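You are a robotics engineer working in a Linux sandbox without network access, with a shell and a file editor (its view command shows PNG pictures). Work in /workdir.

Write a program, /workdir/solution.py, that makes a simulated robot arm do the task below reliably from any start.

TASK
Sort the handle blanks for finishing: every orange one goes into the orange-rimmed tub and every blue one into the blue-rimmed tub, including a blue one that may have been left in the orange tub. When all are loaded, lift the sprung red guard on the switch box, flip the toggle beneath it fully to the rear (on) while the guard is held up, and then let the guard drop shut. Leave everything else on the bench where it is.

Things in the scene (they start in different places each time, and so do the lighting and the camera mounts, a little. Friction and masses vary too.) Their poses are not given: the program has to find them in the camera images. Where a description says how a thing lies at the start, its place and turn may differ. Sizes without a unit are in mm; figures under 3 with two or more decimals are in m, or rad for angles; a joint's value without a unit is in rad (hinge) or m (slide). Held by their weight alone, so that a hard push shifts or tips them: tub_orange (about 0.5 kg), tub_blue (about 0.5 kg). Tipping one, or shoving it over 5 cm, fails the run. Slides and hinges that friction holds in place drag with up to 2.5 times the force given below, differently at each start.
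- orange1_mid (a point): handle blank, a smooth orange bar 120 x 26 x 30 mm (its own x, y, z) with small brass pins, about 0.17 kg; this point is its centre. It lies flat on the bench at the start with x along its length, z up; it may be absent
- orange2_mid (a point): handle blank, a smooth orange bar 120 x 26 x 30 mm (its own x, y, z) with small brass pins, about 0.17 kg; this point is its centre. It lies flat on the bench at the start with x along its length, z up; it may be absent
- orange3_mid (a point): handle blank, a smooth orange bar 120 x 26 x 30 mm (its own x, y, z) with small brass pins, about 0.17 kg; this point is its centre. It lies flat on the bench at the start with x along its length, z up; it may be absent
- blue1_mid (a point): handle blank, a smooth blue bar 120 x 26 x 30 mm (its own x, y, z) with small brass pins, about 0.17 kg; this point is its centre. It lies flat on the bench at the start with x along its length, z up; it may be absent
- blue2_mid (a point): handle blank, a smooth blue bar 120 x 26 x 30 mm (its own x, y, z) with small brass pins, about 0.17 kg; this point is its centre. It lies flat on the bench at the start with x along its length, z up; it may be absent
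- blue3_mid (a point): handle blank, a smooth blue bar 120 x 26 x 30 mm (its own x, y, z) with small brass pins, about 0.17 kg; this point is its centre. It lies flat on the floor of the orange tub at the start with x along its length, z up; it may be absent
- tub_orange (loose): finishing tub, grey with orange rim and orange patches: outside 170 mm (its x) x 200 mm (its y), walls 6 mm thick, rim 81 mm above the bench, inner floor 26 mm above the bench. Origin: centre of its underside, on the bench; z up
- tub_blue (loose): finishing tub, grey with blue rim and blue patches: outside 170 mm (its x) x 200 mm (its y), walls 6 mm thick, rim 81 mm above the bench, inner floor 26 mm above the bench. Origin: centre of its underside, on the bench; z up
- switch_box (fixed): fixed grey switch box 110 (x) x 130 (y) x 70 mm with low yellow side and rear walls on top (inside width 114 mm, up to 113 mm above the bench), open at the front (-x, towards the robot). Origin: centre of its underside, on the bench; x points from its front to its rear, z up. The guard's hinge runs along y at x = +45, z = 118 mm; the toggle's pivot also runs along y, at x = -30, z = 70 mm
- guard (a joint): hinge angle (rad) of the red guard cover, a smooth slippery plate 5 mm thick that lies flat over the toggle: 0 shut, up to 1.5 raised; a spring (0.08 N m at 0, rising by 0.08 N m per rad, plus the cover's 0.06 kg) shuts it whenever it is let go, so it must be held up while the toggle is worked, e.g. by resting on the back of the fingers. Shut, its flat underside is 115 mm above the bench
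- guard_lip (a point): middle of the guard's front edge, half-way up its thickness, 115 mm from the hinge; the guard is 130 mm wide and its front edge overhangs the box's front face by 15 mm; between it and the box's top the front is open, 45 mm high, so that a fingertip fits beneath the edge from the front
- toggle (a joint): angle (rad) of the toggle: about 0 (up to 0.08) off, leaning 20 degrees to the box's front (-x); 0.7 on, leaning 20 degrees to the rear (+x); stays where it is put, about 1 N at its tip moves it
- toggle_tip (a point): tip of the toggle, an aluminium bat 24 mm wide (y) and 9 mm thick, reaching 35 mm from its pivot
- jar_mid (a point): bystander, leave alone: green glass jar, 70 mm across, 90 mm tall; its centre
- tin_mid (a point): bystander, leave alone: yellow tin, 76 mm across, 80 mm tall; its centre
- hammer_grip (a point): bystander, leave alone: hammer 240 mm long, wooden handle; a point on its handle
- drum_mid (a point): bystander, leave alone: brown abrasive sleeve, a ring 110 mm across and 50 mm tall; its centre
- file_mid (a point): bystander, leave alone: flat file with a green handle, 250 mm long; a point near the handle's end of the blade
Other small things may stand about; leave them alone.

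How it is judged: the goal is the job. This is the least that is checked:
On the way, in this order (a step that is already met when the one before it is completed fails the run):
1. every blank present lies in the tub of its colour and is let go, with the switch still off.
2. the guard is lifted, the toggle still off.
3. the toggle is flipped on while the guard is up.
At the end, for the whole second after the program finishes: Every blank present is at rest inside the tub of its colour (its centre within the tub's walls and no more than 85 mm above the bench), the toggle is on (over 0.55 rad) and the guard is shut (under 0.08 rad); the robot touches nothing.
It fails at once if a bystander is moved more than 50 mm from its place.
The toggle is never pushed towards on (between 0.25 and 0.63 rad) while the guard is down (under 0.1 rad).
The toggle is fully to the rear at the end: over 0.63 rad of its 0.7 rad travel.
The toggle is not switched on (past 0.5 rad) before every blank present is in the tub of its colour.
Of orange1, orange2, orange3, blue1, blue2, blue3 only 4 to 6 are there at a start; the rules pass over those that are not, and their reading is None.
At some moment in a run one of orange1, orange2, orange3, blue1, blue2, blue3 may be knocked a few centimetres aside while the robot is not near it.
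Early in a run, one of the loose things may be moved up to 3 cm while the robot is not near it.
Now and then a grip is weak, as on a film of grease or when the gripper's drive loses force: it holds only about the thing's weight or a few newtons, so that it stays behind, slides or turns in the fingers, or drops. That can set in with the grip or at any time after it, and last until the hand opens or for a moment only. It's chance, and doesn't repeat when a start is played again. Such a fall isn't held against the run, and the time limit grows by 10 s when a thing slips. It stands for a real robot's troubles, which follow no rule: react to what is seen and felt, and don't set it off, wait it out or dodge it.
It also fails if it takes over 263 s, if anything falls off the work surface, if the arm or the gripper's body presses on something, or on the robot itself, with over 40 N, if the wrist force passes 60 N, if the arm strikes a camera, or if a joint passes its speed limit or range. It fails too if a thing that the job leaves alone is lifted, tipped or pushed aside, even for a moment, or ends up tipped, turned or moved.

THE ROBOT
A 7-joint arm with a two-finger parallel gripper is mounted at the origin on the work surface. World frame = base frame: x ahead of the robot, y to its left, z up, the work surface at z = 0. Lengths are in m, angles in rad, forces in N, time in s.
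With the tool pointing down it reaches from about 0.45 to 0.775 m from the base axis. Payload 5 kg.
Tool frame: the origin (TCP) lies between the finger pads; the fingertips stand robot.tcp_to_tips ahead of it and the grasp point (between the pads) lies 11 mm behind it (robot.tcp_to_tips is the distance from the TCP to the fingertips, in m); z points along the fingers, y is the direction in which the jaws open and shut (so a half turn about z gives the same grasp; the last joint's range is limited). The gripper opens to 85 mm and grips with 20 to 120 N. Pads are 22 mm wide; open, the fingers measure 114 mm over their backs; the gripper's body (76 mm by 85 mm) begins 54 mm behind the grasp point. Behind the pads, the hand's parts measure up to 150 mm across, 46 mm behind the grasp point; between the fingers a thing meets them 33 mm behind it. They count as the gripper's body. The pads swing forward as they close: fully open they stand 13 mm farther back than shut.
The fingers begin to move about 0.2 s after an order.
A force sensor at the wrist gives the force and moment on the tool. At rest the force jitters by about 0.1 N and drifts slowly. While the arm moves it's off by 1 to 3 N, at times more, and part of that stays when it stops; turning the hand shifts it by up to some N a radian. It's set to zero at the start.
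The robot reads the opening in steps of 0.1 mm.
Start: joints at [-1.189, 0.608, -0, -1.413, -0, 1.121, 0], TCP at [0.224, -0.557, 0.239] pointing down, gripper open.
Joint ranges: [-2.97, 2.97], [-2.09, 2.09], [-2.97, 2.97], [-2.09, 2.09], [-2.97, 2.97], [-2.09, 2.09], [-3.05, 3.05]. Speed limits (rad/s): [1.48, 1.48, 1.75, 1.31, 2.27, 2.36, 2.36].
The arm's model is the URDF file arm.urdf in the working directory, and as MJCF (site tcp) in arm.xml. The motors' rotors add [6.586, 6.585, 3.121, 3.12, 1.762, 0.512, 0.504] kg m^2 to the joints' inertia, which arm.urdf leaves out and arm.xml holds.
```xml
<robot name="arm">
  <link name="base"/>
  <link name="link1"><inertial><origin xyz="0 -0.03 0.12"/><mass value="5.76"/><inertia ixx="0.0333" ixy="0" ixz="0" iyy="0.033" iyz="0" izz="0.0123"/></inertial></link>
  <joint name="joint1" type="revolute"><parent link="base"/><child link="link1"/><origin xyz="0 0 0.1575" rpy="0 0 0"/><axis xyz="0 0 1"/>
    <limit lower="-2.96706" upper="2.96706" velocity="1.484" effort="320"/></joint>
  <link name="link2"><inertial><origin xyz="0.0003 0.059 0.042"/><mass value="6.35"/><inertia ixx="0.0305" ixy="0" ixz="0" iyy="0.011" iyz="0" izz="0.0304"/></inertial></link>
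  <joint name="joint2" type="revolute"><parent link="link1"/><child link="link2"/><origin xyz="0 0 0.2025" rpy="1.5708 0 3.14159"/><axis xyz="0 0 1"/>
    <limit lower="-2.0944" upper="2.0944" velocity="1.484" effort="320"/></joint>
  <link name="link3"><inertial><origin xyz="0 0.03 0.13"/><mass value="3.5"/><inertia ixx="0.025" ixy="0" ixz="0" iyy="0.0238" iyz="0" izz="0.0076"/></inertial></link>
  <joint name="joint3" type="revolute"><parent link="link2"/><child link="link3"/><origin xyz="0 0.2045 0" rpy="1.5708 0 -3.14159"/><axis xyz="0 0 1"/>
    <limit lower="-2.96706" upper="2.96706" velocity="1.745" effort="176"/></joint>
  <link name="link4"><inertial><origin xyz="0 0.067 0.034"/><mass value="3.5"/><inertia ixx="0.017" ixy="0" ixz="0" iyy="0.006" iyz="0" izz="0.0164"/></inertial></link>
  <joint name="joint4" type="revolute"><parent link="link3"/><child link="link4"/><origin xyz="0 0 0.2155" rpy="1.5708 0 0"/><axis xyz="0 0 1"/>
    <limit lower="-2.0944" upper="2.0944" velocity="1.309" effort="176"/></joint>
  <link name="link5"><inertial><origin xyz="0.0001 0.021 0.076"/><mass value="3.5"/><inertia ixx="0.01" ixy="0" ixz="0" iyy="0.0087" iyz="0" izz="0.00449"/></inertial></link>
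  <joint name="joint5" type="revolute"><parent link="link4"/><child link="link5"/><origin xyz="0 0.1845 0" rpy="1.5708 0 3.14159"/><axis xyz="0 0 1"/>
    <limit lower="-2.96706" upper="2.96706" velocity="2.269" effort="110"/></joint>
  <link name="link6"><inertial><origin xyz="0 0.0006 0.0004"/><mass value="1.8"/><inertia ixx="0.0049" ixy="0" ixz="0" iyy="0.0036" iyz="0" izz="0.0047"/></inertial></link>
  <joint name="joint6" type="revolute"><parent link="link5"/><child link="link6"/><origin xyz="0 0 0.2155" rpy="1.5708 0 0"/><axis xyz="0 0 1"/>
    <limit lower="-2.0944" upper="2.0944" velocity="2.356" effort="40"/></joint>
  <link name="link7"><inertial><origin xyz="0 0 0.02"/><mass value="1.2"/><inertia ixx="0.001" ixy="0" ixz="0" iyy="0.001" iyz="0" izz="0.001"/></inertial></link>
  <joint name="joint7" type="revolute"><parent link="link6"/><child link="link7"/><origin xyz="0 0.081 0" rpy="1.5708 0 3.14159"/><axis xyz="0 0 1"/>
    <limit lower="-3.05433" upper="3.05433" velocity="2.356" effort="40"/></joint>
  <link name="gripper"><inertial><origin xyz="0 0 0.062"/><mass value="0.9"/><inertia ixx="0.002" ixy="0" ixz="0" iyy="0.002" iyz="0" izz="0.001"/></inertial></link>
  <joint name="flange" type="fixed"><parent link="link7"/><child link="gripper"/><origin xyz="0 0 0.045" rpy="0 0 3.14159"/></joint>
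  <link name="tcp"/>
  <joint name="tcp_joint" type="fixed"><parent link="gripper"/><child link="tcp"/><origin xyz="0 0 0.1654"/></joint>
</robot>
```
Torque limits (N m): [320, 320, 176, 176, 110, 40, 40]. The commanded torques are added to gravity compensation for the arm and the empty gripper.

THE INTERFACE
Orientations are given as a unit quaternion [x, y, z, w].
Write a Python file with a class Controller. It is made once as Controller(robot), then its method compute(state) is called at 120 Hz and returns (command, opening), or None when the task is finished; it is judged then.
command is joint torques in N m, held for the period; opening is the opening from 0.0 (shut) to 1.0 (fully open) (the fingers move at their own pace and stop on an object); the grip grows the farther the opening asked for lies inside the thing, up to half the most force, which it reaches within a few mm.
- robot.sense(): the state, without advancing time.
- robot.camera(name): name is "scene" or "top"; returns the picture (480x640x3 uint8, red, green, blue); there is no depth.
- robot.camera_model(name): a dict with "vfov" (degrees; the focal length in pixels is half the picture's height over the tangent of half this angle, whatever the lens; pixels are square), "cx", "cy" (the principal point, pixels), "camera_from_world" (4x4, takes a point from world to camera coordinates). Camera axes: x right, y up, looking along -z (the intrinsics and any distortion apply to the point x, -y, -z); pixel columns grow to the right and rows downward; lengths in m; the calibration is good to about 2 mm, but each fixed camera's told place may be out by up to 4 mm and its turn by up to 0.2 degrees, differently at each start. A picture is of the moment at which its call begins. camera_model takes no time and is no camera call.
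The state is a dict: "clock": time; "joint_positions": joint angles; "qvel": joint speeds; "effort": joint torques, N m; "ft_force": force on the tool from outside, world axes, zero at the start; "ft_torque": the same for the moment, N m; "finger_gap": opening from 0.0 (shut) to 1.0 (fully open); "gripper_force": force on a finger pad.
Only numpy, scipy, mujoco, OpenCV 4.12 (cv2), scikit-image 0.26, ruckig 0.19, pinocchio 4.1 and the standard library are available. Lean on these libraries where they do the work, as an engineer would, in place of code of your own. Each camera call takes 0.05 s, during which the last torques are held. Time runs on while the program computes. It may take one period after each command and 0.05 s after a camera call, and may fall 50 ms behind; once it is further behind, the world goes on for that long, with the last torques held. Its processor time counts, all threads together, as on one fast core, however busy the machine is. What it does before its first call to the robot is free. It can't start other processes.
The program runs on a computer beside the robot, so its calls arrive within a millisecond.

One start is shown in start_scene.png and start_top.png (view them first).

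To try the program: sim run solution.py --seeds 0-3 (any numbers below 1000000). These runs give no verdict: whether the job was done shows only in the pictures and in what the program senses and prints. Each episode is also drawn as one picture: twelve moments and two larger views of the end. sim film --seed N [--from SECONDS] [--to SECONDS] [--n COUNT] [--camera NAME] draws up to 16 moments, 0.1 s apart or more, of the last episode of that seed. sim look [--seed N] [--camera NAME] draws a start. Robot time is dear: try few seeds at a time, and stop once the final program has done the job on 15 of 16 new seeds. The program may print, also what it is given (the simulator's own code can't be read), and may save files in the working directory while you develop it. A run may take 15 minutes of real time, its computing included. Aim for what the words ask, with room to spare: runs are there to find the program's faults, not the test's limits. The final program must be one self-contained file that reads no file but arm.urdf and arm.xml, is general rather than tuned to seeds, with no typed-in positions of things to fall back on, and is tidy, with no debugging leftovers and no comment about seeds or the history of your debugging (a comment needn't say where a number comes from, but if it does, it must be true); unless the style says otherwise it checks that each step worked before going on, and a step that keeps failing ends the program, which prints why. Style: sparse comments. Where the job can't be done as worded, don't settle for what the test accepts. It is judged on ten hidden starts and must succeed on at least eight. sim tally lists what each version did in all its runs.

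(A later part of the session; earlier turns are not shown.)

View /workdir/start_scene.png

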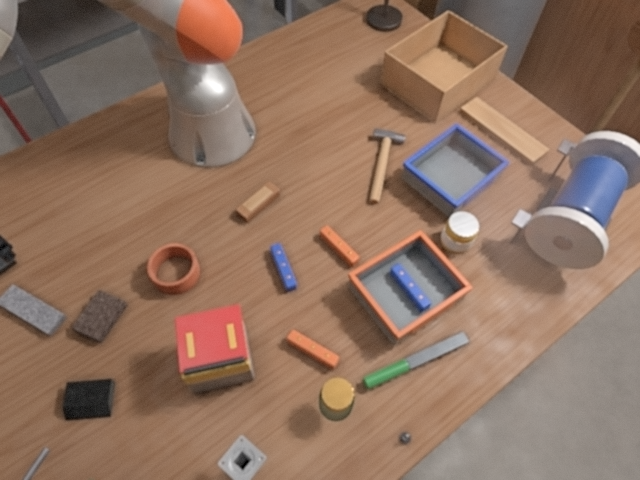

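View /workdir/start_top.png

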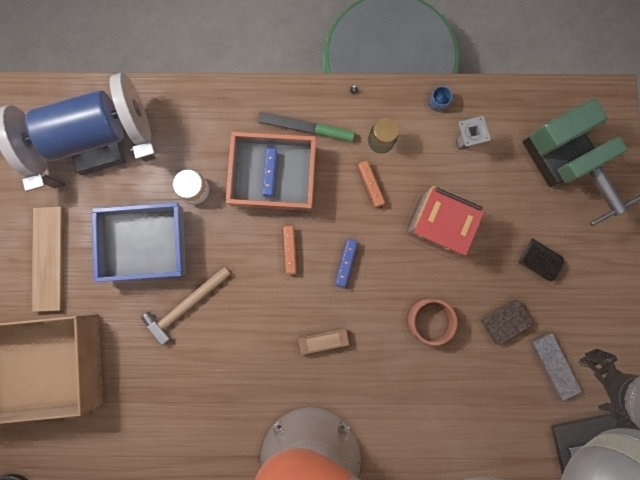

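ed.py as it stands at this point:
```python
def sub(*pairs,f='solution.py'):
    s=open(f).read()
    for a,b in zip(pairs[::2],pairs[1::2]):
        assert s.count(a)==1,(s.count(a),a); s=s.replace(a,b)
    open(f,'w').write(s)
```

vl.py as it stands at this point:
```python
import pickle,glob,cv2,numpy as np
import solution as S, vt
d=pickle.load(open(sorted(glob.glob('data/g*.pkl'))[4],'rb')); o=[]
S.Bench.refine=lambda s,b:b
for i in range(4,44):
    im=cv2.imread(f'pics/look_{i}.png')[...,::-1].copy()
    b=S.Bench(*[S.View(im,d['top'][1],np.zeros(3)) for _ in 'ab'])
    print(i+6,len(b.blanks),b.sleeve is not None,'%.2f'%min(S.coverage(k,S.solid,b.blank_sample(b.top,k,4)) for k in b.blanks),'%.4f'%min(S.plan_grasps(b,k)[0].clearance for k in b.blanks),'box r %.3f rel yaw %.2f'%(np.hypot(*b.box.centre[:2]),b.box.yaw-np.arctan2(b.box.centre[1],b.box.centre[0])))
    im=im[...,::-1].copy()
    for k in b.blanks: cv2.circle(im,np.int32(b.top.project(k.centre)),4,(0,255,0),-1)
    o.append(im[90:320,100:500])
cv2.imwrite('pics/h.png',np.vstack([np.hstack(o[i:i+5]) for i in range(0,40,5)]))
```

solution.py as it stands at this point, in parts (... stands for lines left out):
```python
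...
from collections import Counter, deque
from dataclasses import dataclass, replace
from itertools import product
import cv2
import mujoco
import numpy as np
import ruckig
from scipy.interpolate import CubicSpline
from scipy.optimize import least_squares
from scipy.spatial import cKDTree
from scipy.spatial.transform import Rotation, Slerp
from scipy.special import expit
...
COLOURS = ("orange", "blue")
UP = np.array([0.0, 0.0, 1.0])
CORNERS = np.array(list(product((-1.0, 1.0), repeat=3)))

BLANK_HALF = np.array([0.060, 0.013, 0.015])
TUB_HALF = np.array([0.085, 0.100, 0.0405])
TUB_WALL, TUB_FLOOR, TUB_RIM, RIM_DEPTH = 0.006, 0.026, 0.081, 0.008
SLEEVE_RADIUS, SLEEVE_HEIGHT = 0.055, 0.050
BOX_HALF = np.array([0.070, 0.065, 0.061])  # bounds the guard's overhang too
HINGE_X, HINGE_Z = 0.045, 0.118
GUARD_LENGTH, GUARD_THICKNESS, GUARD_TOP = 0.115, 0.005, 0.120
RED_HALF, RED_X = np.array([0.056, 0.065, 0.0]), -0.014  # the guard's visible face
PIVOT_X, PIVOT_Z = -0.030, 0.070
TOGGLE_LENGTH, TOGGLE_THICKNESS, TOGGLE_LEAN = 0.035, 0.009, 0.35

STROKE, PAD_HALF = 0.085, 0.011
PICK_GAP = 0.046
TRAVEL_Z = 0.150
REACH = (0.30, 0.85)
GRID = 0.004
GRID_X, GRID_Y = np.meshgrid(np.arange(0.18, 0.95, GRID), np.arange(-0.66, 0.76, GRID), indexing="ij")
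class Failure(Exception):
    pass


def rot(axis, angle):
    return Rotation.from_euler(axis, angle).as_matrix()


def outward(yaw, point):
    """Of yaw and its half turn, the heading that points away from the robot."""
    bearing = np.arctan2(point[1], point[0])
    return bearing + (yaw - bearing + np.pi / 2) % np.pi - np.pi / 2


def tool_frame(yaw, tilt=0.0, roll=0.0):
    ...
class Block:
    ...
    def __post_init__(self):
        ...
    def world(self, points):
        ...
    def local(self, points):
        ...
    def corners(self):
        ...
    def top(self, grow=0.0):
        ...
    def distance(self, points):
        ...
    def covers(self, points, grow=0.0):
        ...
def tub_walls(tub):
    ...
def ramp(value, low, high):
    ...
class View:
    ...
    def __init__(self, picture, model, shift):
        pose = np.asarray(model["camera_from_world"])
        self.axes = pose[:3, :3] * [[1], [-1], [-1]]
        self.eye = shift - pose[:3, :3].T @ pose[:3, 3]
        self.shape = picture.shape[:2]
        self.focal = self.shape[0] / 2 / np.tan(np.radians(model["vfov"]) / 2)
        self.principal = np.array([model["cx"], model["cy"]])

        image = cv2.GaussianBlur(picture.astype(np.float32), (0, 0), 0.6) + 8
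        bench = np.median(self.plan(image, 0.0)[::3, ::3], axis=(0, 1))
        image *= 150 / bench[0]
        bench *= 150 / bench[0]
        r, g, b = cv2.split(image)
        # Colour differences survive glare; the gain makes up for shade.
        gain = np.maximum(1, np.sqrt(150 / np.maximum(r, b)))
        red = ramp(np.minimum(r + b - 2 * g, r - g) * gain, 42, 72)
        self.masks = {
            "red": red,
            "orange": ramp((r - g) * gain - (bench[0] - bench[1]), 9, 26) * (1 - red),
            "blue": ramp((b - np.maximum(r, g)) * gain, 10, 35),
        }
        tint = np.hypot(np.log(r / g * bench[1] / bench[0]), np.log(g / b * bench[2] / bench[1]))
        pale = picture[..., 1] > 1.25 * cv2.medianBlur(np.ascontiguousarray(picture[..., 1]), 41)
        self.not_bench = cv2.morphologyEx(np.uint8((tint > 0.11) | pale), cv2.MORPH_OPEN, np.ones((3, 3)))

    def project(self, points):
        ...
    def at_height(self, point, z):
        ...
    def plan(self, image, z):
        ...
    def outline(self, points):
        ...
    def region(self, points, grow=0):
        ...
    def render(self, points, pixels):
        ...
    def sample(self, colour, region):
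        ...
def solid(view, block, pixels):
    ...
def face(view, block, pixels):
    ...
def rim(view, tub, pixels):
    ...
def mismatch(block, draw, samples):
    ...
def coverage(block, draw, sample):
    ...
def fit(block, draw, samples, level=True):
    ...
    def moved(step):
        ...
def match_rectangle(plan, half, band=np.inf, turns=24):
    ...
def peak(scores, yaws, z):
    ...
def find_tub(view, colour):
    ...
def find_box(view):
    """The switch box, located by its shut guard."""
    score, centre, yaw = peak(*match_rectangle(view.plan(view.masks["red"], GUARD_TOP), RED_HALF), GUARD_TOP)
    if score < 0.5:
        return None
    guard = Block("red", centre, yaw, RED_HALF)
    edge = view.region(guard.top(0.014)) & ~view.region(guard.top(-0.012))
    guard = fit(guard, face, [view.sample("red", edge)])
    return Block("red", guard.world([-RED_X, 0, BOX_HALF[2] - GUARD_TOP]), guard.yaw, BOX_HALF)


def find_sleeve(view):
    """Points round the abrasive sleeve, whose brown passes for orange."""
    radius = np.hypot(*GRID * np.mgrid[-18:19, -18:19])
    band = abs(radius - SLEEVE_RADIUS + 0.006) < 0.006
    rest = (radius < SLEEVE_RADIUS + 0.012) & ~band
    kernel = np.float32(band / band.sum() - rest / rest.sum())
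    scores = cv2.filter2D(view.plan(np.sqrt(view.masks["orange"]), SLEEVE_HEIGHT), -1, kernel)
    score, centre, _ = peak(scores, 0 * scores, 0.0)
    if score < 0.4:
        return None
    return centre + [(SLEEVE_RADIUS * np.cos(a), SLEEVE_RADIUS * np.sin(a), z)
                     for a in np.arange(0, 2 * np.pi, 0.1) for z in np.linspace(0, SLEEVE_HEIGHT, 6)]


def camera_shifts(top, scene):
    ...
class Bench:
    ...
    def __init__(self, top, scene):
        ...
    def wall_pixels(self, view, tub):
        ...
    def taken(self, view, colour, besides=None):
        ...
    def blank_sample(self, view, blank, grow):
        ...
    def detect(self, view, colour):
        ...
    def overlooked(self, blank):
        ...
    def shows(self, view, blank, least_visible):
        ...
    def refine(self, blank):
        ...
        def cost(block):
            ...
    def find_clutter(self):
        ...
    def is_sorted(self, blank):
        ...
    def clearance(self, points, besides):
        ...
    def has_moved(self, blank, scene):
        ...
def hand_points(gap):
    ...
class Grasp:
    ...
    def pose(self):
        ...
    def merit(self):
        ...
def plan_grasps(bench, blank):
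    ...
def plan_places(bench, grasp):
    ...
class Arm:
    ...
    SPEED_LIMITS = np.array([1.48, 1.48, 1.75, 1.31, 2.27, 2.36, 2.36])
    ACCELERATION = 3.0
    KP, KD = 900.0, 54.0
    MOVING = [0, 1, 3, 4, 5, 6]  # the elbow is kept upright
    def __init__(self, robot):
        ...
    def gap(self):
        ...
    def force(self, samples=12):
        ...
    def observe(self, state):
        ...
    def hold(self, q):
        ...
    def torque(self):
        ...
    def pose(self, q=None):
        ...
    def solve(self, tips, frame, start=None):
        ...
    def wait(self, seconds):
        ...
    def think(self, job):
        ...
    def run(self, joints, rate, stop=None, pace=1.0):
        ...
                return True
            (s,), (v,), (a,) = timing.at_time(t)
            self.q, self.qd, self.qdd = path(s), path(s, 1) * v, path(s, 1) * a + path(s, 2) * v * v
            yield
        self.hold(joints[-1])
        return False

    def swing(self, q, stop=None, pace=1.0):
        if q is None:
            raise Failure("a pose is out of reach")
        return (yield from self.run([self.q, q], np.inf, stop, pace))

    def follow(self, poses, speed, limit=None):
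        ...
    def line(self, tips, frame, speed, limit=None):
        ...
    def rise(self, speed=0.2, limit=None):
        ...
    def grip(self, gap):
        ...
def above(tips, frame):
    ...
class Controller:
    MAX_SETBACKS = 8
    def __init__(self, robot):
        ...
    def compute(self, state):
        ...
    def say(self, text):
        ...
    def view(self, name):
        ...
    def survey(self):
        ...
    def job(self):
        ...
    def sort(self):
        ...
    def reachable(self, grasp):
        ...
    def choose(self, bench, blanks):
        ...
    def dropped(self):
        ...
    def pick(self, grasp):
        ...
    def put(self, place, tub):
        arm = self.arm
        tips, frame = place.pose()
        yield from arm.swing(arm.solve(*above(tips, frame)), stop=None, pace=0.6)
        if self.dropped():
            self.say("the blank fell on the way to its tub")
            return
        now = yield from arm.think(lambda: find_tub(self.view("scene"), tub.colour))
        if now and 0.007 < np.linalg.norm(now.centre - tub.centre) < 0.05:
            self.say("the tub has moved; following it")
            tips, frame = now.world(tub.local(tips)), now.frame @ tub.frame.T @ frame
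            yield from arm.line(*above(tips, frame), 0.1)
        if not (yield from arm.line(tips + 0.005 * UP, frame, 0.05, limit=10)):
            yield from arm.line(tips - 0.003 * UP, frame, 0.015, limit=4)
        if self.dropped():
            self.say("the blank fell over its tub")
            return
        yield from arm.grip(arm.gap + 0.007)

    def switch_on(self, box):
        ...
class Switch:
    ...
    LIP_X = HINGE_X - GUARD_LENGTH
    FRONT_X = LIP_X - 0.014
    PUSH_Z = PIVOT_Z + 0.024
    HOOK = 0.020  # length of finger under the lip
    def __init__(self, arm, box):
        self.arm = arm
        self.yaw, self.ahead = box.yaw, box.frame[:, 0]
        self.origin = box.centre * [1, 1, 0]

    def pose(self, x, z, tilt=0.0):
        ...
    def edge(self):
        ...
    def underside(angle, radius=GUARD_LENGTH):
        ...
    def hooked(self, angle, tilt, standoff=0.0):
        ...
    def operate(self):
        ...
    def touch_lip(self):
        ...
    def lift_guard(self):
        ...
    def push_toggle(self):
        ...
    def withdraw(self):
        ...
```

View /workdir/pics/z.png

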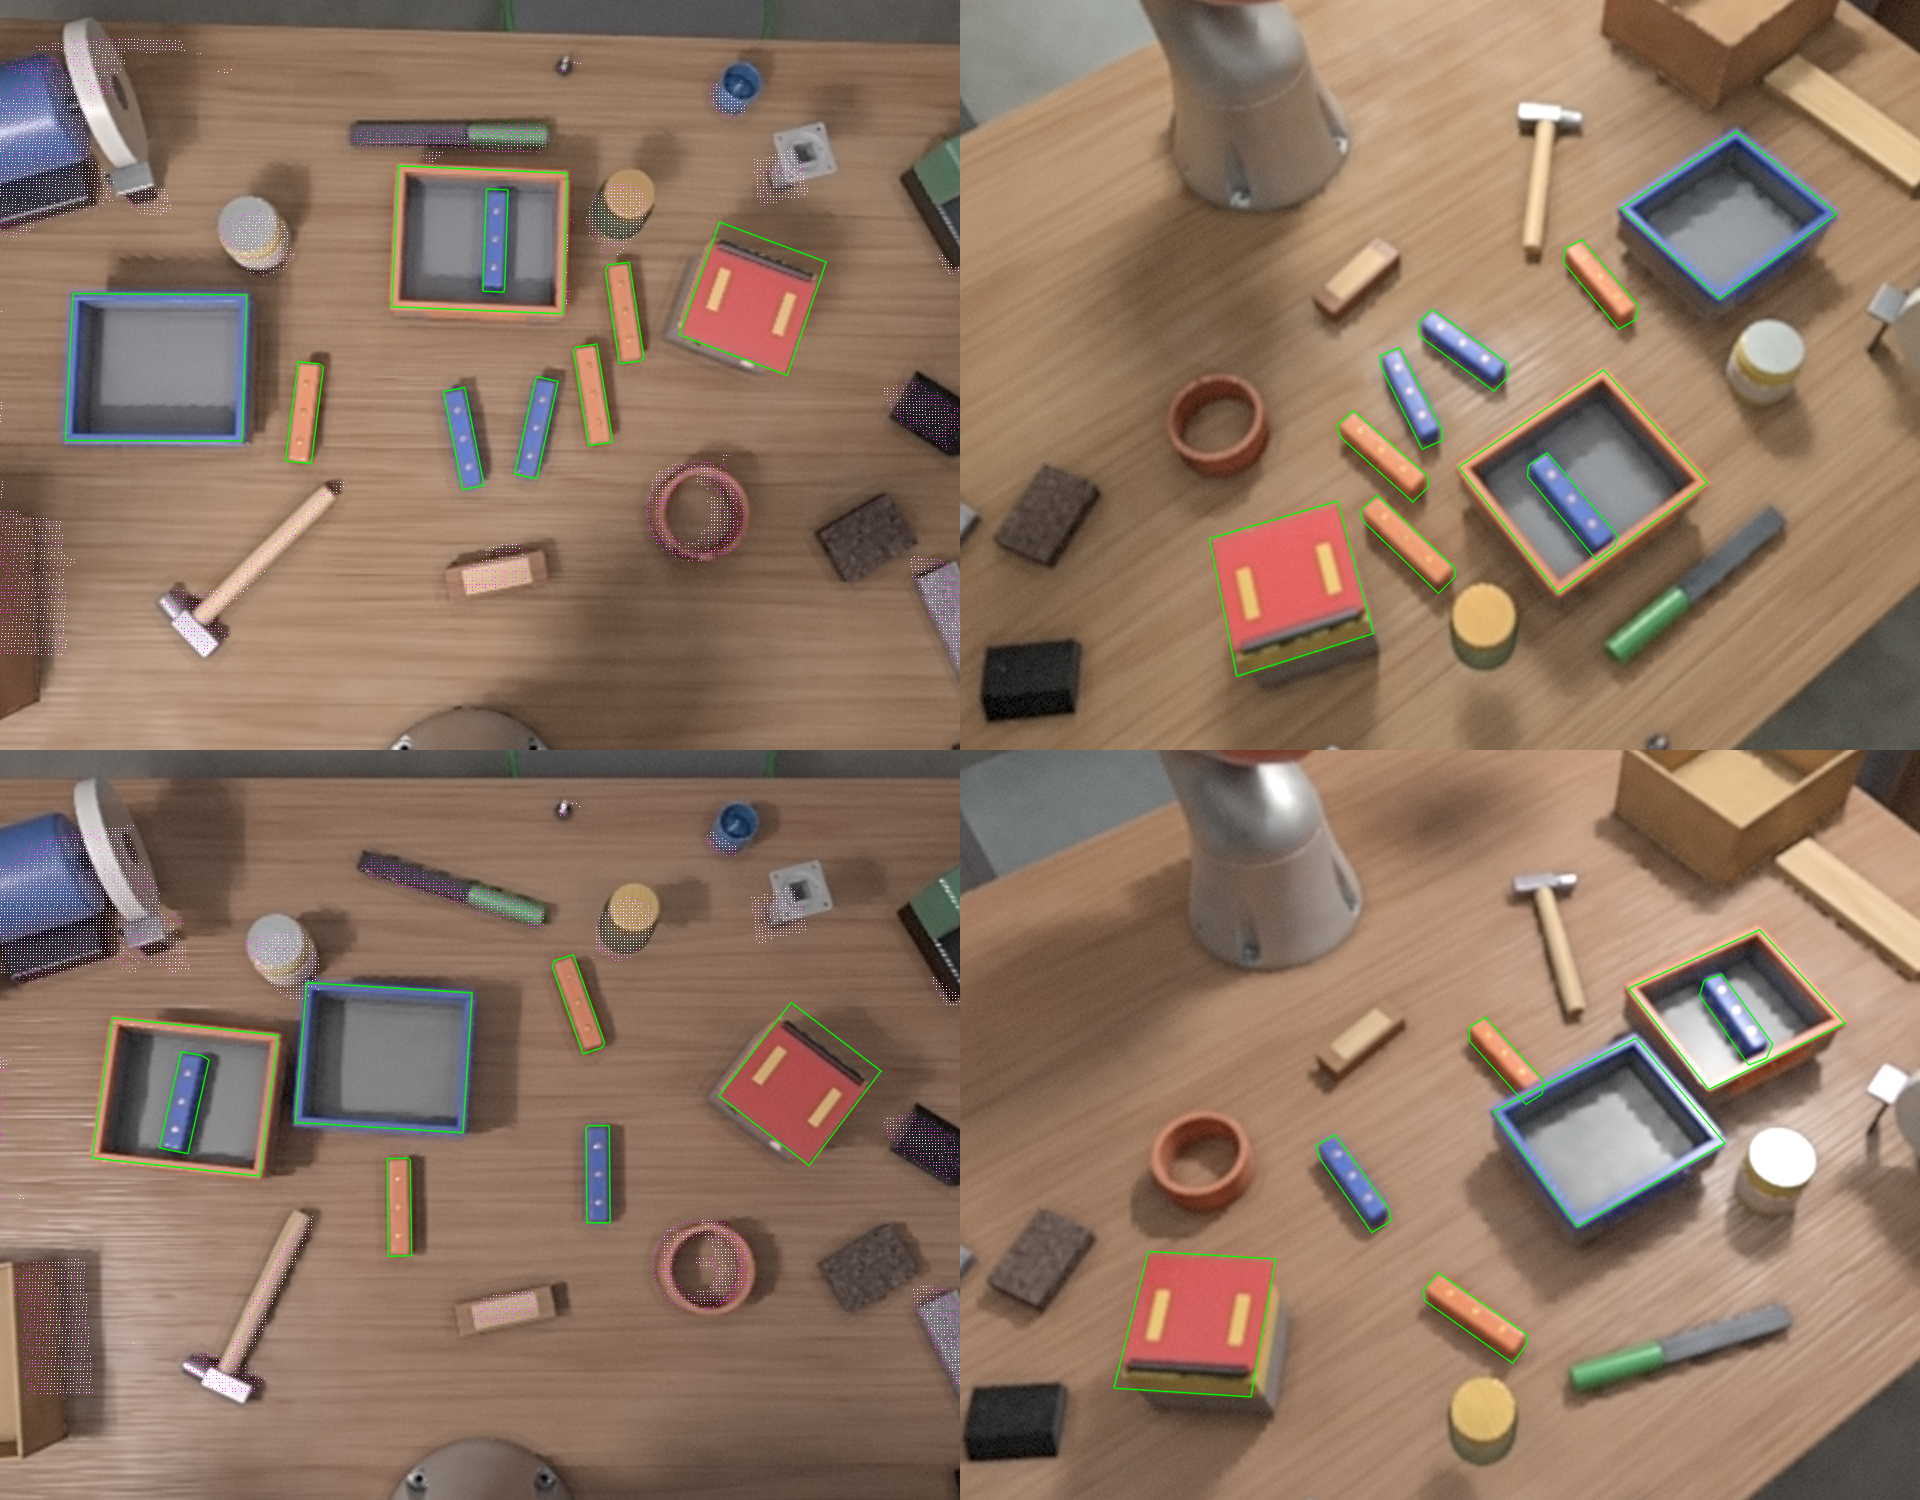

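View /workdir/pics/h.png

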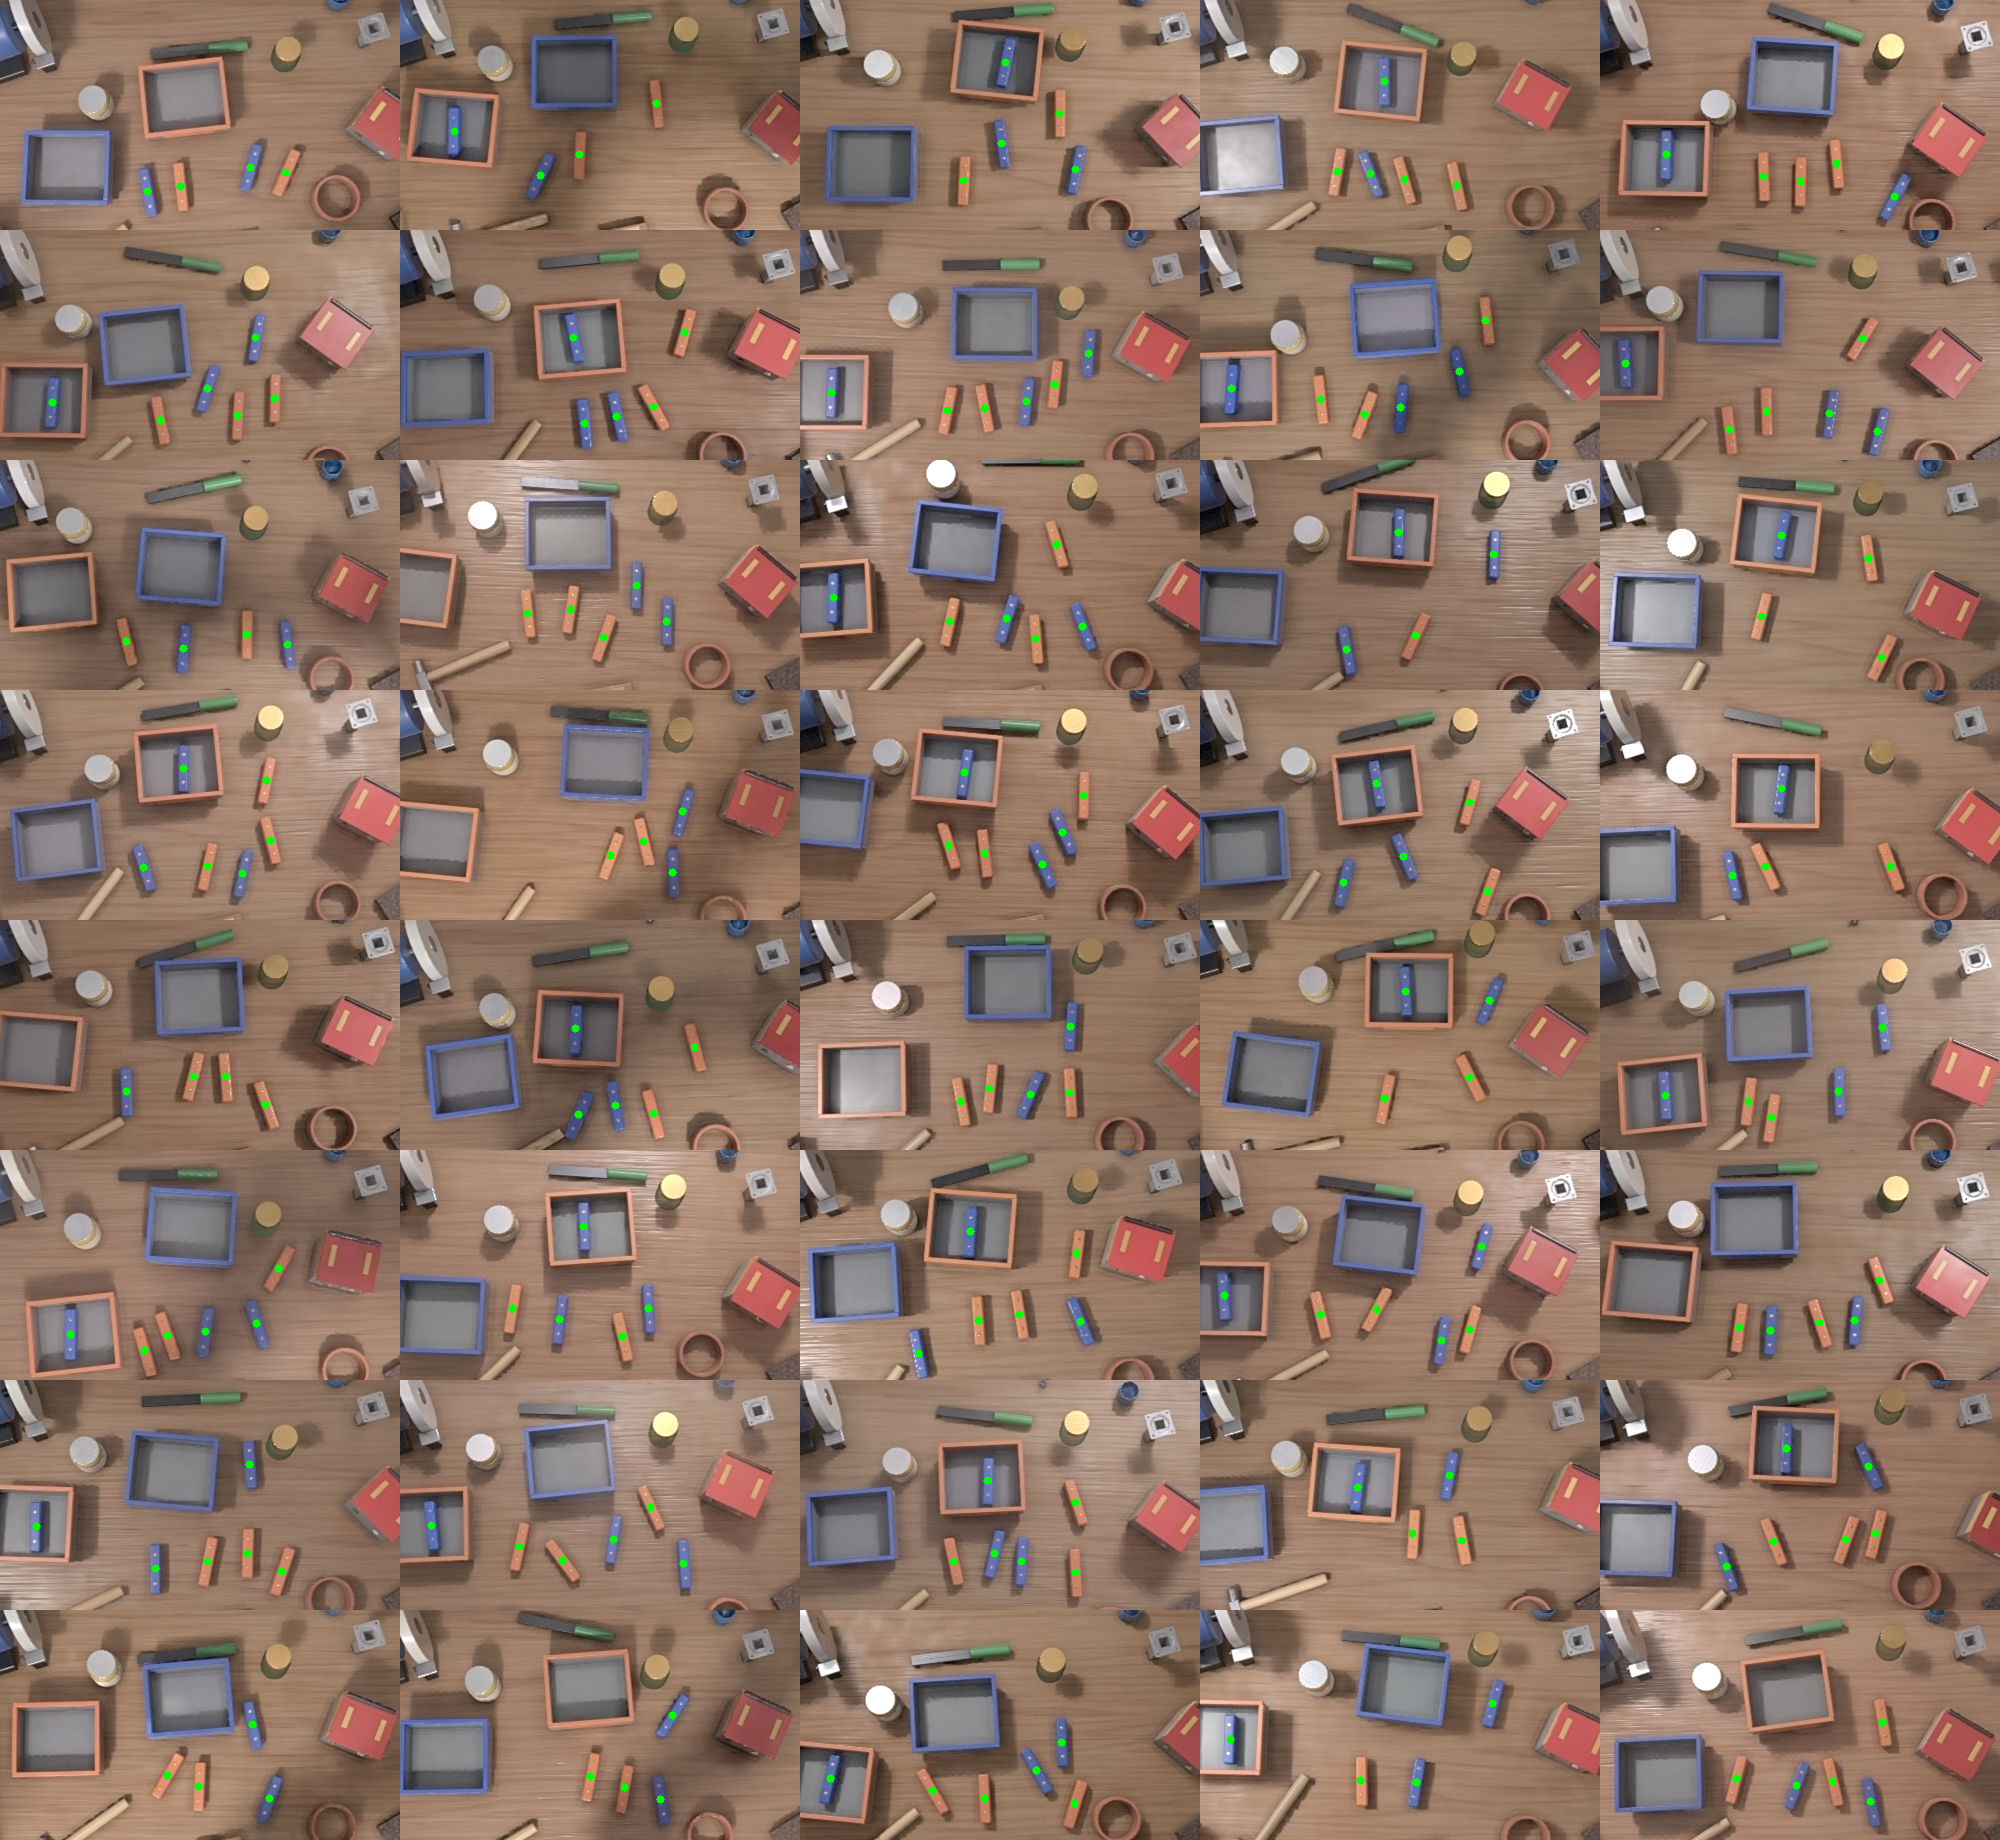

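```bash
cd /workdir; python - <<'E'
from ed import sub
sub('''BOX_HALF = np.array([0.070, 0.065, 0.061])  # bounds the guard's overhang too''','''BOX_HALF, BOX_X = np.array([0.0625, 0.065, 0.061]), -0.0075  # bounds the guard's overhang too''',
'''def outward(yaw, point):
    """Of yaw and its half turn, the heading that points away from the robot."""''','''def outward(yaw, point, symmetry=np.pi):
    """Of the equivalent headings, the one that points away from the robot."""''',
'(yaw - bearing + np.pi / 2) % np.pi - np.pi / 2','(yaw - bearing + symmetry / 2) % symmetry - symmetry / 2',
'Block("red", centre, yaw, RED_HALF)','Block("red", centre, outward(yaw, centre, np.pi / 2), RED_HALF)',
'''guard.top(0.014)) & ~view.region(guard.top(-0.012))''','''guard.top(0.022)) & ~view.region(guard.top(-0.014))''',
'[-RED_X, 0,','[BOX_X - RED_X, 0,',
'self.origin = box.centre * [1, 1, 0]','self.origin = box.world([-BOX_X, 0, -BOX_HALF[2]])',
'if score < 0.4:','if score < 0.25:',
'if score < 0.5:','if score < 0.35:',
'gain, 10, 35)','gain, 9, 29)',
'stop=None, pace=0.6','pace=0.6',
'''    def swing(self, q, stop=None, pace=1.0):''','''    def swing(self, q, pace=1.0):''',
'return (yield from self.run([self.q, q], np.inf, stop, pace))','yield from self.run([self.q, q], np.inf, pace=pace)')
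E
python vl.py | awk '{printf "%s:%s,%s,%s,%s  ",$1,$2,$3,$4,$NF}'; echo
cat > tail.py <<'E'

import pickle as _p, time as _t
_C=Controller
class Controller(_C):
    def __init__(s,r):
        super().__init__(r); s.log=[]; s.pics=[]; s.id=str(_t.time_ns())[5:14]; print('id',s.id)
    def view(s,n):
        im=s.robot.camera(n); m=s.robot.camera_model(n); s.pics.append((s.arm.state['clock'],n,im,m,s.shifts[n])); return View(im,m,s.shifts[n])
    def choose(s,b,l):
        g,p=super().choose(b,l)
        s.say('seen %d left %d take %s %s sl %.2f off %s tilt %.2f roll %.2f cl %.3f -> %s turn %.2f'%(len(b.blanks),len(l),g.blank.colour,g.blank.centre.round(3),g.blank.slope,g.offset.round(3)[::2],g.tilt,g.roll,g.clearance,b.tubs[g.blank.colour].local(p.blank.centre).round(3),p.blank.yaw-b.tubs[g.blank.colour].yaw)); return g,p
    def compute(s,st):
        o=super().compute(st); g=s.steps; names=[]
        while g is not None and g.gi_frame: names.append('%s:%d'%(g.__name__,g.gi_frame.f_lineno)); g=g.gi_yieldfrom
        s.log.append((st,names,s.arm.q))
        if o is None: _p.dump((s.log,s.pics),open('data/r%s.pkl'%s.id,'wb'))
        return o
_tl=Switch.touch_lip
def _touch(s):
    o=s.origin; r=yield from _tl(s); print('lip corr %.4f'%((s.origin-o)@s.ahead)); return r
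Switch.touch_lip=_touch
_pt=Switch.push_toggle
def _push(s):
    g=_pt(s); L=[]
    while True:
        try: next(g)
        except StopIteration as e:
            print('push',' '.join('%.1f:%.1f'%l for l in L[36:-40:24]+L[-40::8]+L[-1:])); return e.value
        L.append((s.edge()[0]*1e3,-s.arm.force(2)@s.ahead)); yield
Switch.push_toggle=_push
E
cat solution.py tail.py > dev.py; time sim run dev.py --seeds 0
```

```text
10:4,True,0.82,0.03  11:4,True,0.79,-0.04  12:5,True,0.83,-0.18  13:5,True,0.78,-0.06  14:5,True,0.85,-0.04  15:6,True,0.82,-0.16  16:5,True,0.86,0.11  17:6,True,0.80,0.03  18:6,True,0.81,-0.17  19:6,True,0.78,-0.13  20:4,True,0.70,0.07  21:5,True,0.72,-0.13  22:6,True,0.83,0.12  23:4,True,0.82,-0.02  24:4,True,0.85,0.12  25:6,True,0.77,0.12  26:4,True,0.70,0.20  27:6,True,0.83,-0.08  28:5,True,0.84,-0.17  29:4,True,0.85,0.02  30:4,True,0.83,0.10  31:5,True,0.80,0.11  32:5,True,0.84,-0.03  33:4,True,0.85,-0.07  34:5,True,0.79,0.26  35:6,True,0.83,0.30  36:5,True,0.76,0.09  37:6,True,0.84,0.19  38:6,True,0.79,0.02  39:5,True,0.87,0.00  40:6,True,0.81,-0.13  41:6,True,0.79,0.06  42:6,True,0.86,0.02  43:4,True,0.89,0.19  44:6,True,0.81,0.27  45:4,True,0.83,0.19  46:4,True,0.78,0.14  47:6,True,0.84,-0.02  48:4,True,0.86,0.19  49:5,True,0.78,0.05  
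seed 0: ran (127.63 s, 16.8 s of it while the program computed)
  peaks (forces smoothed over 0.04 s; joint_speed as a share of its limit): {'wrist_N': 18.36, 'joint_speed': 0.75}
  printed:
    id 172780532
       3.1 s  seen 6 left 6 take blue [0.679 0.092 0.041] sl 0.00 off [ 0.    -0.004] tilt 0.00 roll 0.00 cl 0.023 -> [-0.     0.042  0.   ] turn 0.00
      19.7 s  seen 6 left 5 take orange [ 0.477 -0.116  0.015] sl 0.00 off [ 0.    -0.004] tilt 0.00 roll 0.00 cl 0.022 -> [-0.     0.042  0.   ] turn 0.00
      36.6 s  seen 6 left 4 take orange [0.493 0.109 0.015] sl 0.00 off [ 0.    -0.004] tilt 0.00 roll 0.00 cl 0.049 -> [-0.    -0.042  0.   ] turn 0.00
      53.6 s  seen 6 left 3 take orange [ 0.679 -0.193  0.015] sl 0.00 off [ 0.    -0.004] tilt 0.00 roll 0.00 cl 0.085 -> [ 0.    -0.042  0.   ] turn 0.00
      61.7 s  the blank fell on the way to its tub
      65.3 s  seen 6 left 3 take orange [ 0.671 -0.196  0.015] sl 0.00 off [ 0.    -0.004] tilt 0.00 roll 0.00 cl 0.079 -> [-0.    -0.042  0.   ] turn 0.00
      80.4 s  seen 5 left 2 take blue [ 0.473 -0.008  0.015] sl 0.00 off [ 0.    -0.004] tilt 0.00 roll 0.00 cl 0.098 -> [-0.    -0.042  0.   ] turn 0.00
      97.7 s  seen 5 left 1 take blue [0.467 0.218 0.015] sl 0.00 off [ 0.    -0.004] tilt 0.00 roll 0.00 cl 0.026 -> [0.    0.045 0.   ] turn 0.00
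     125.9 s  giving up: after repeated tries, 0 blanks are unsorted and 2 out of sight
seed 0 drawn, picture: /workdir/pics/film_11_0.png
1 run

real	2m29.215s
user	0m0.025s
sys	0m0.003s
```

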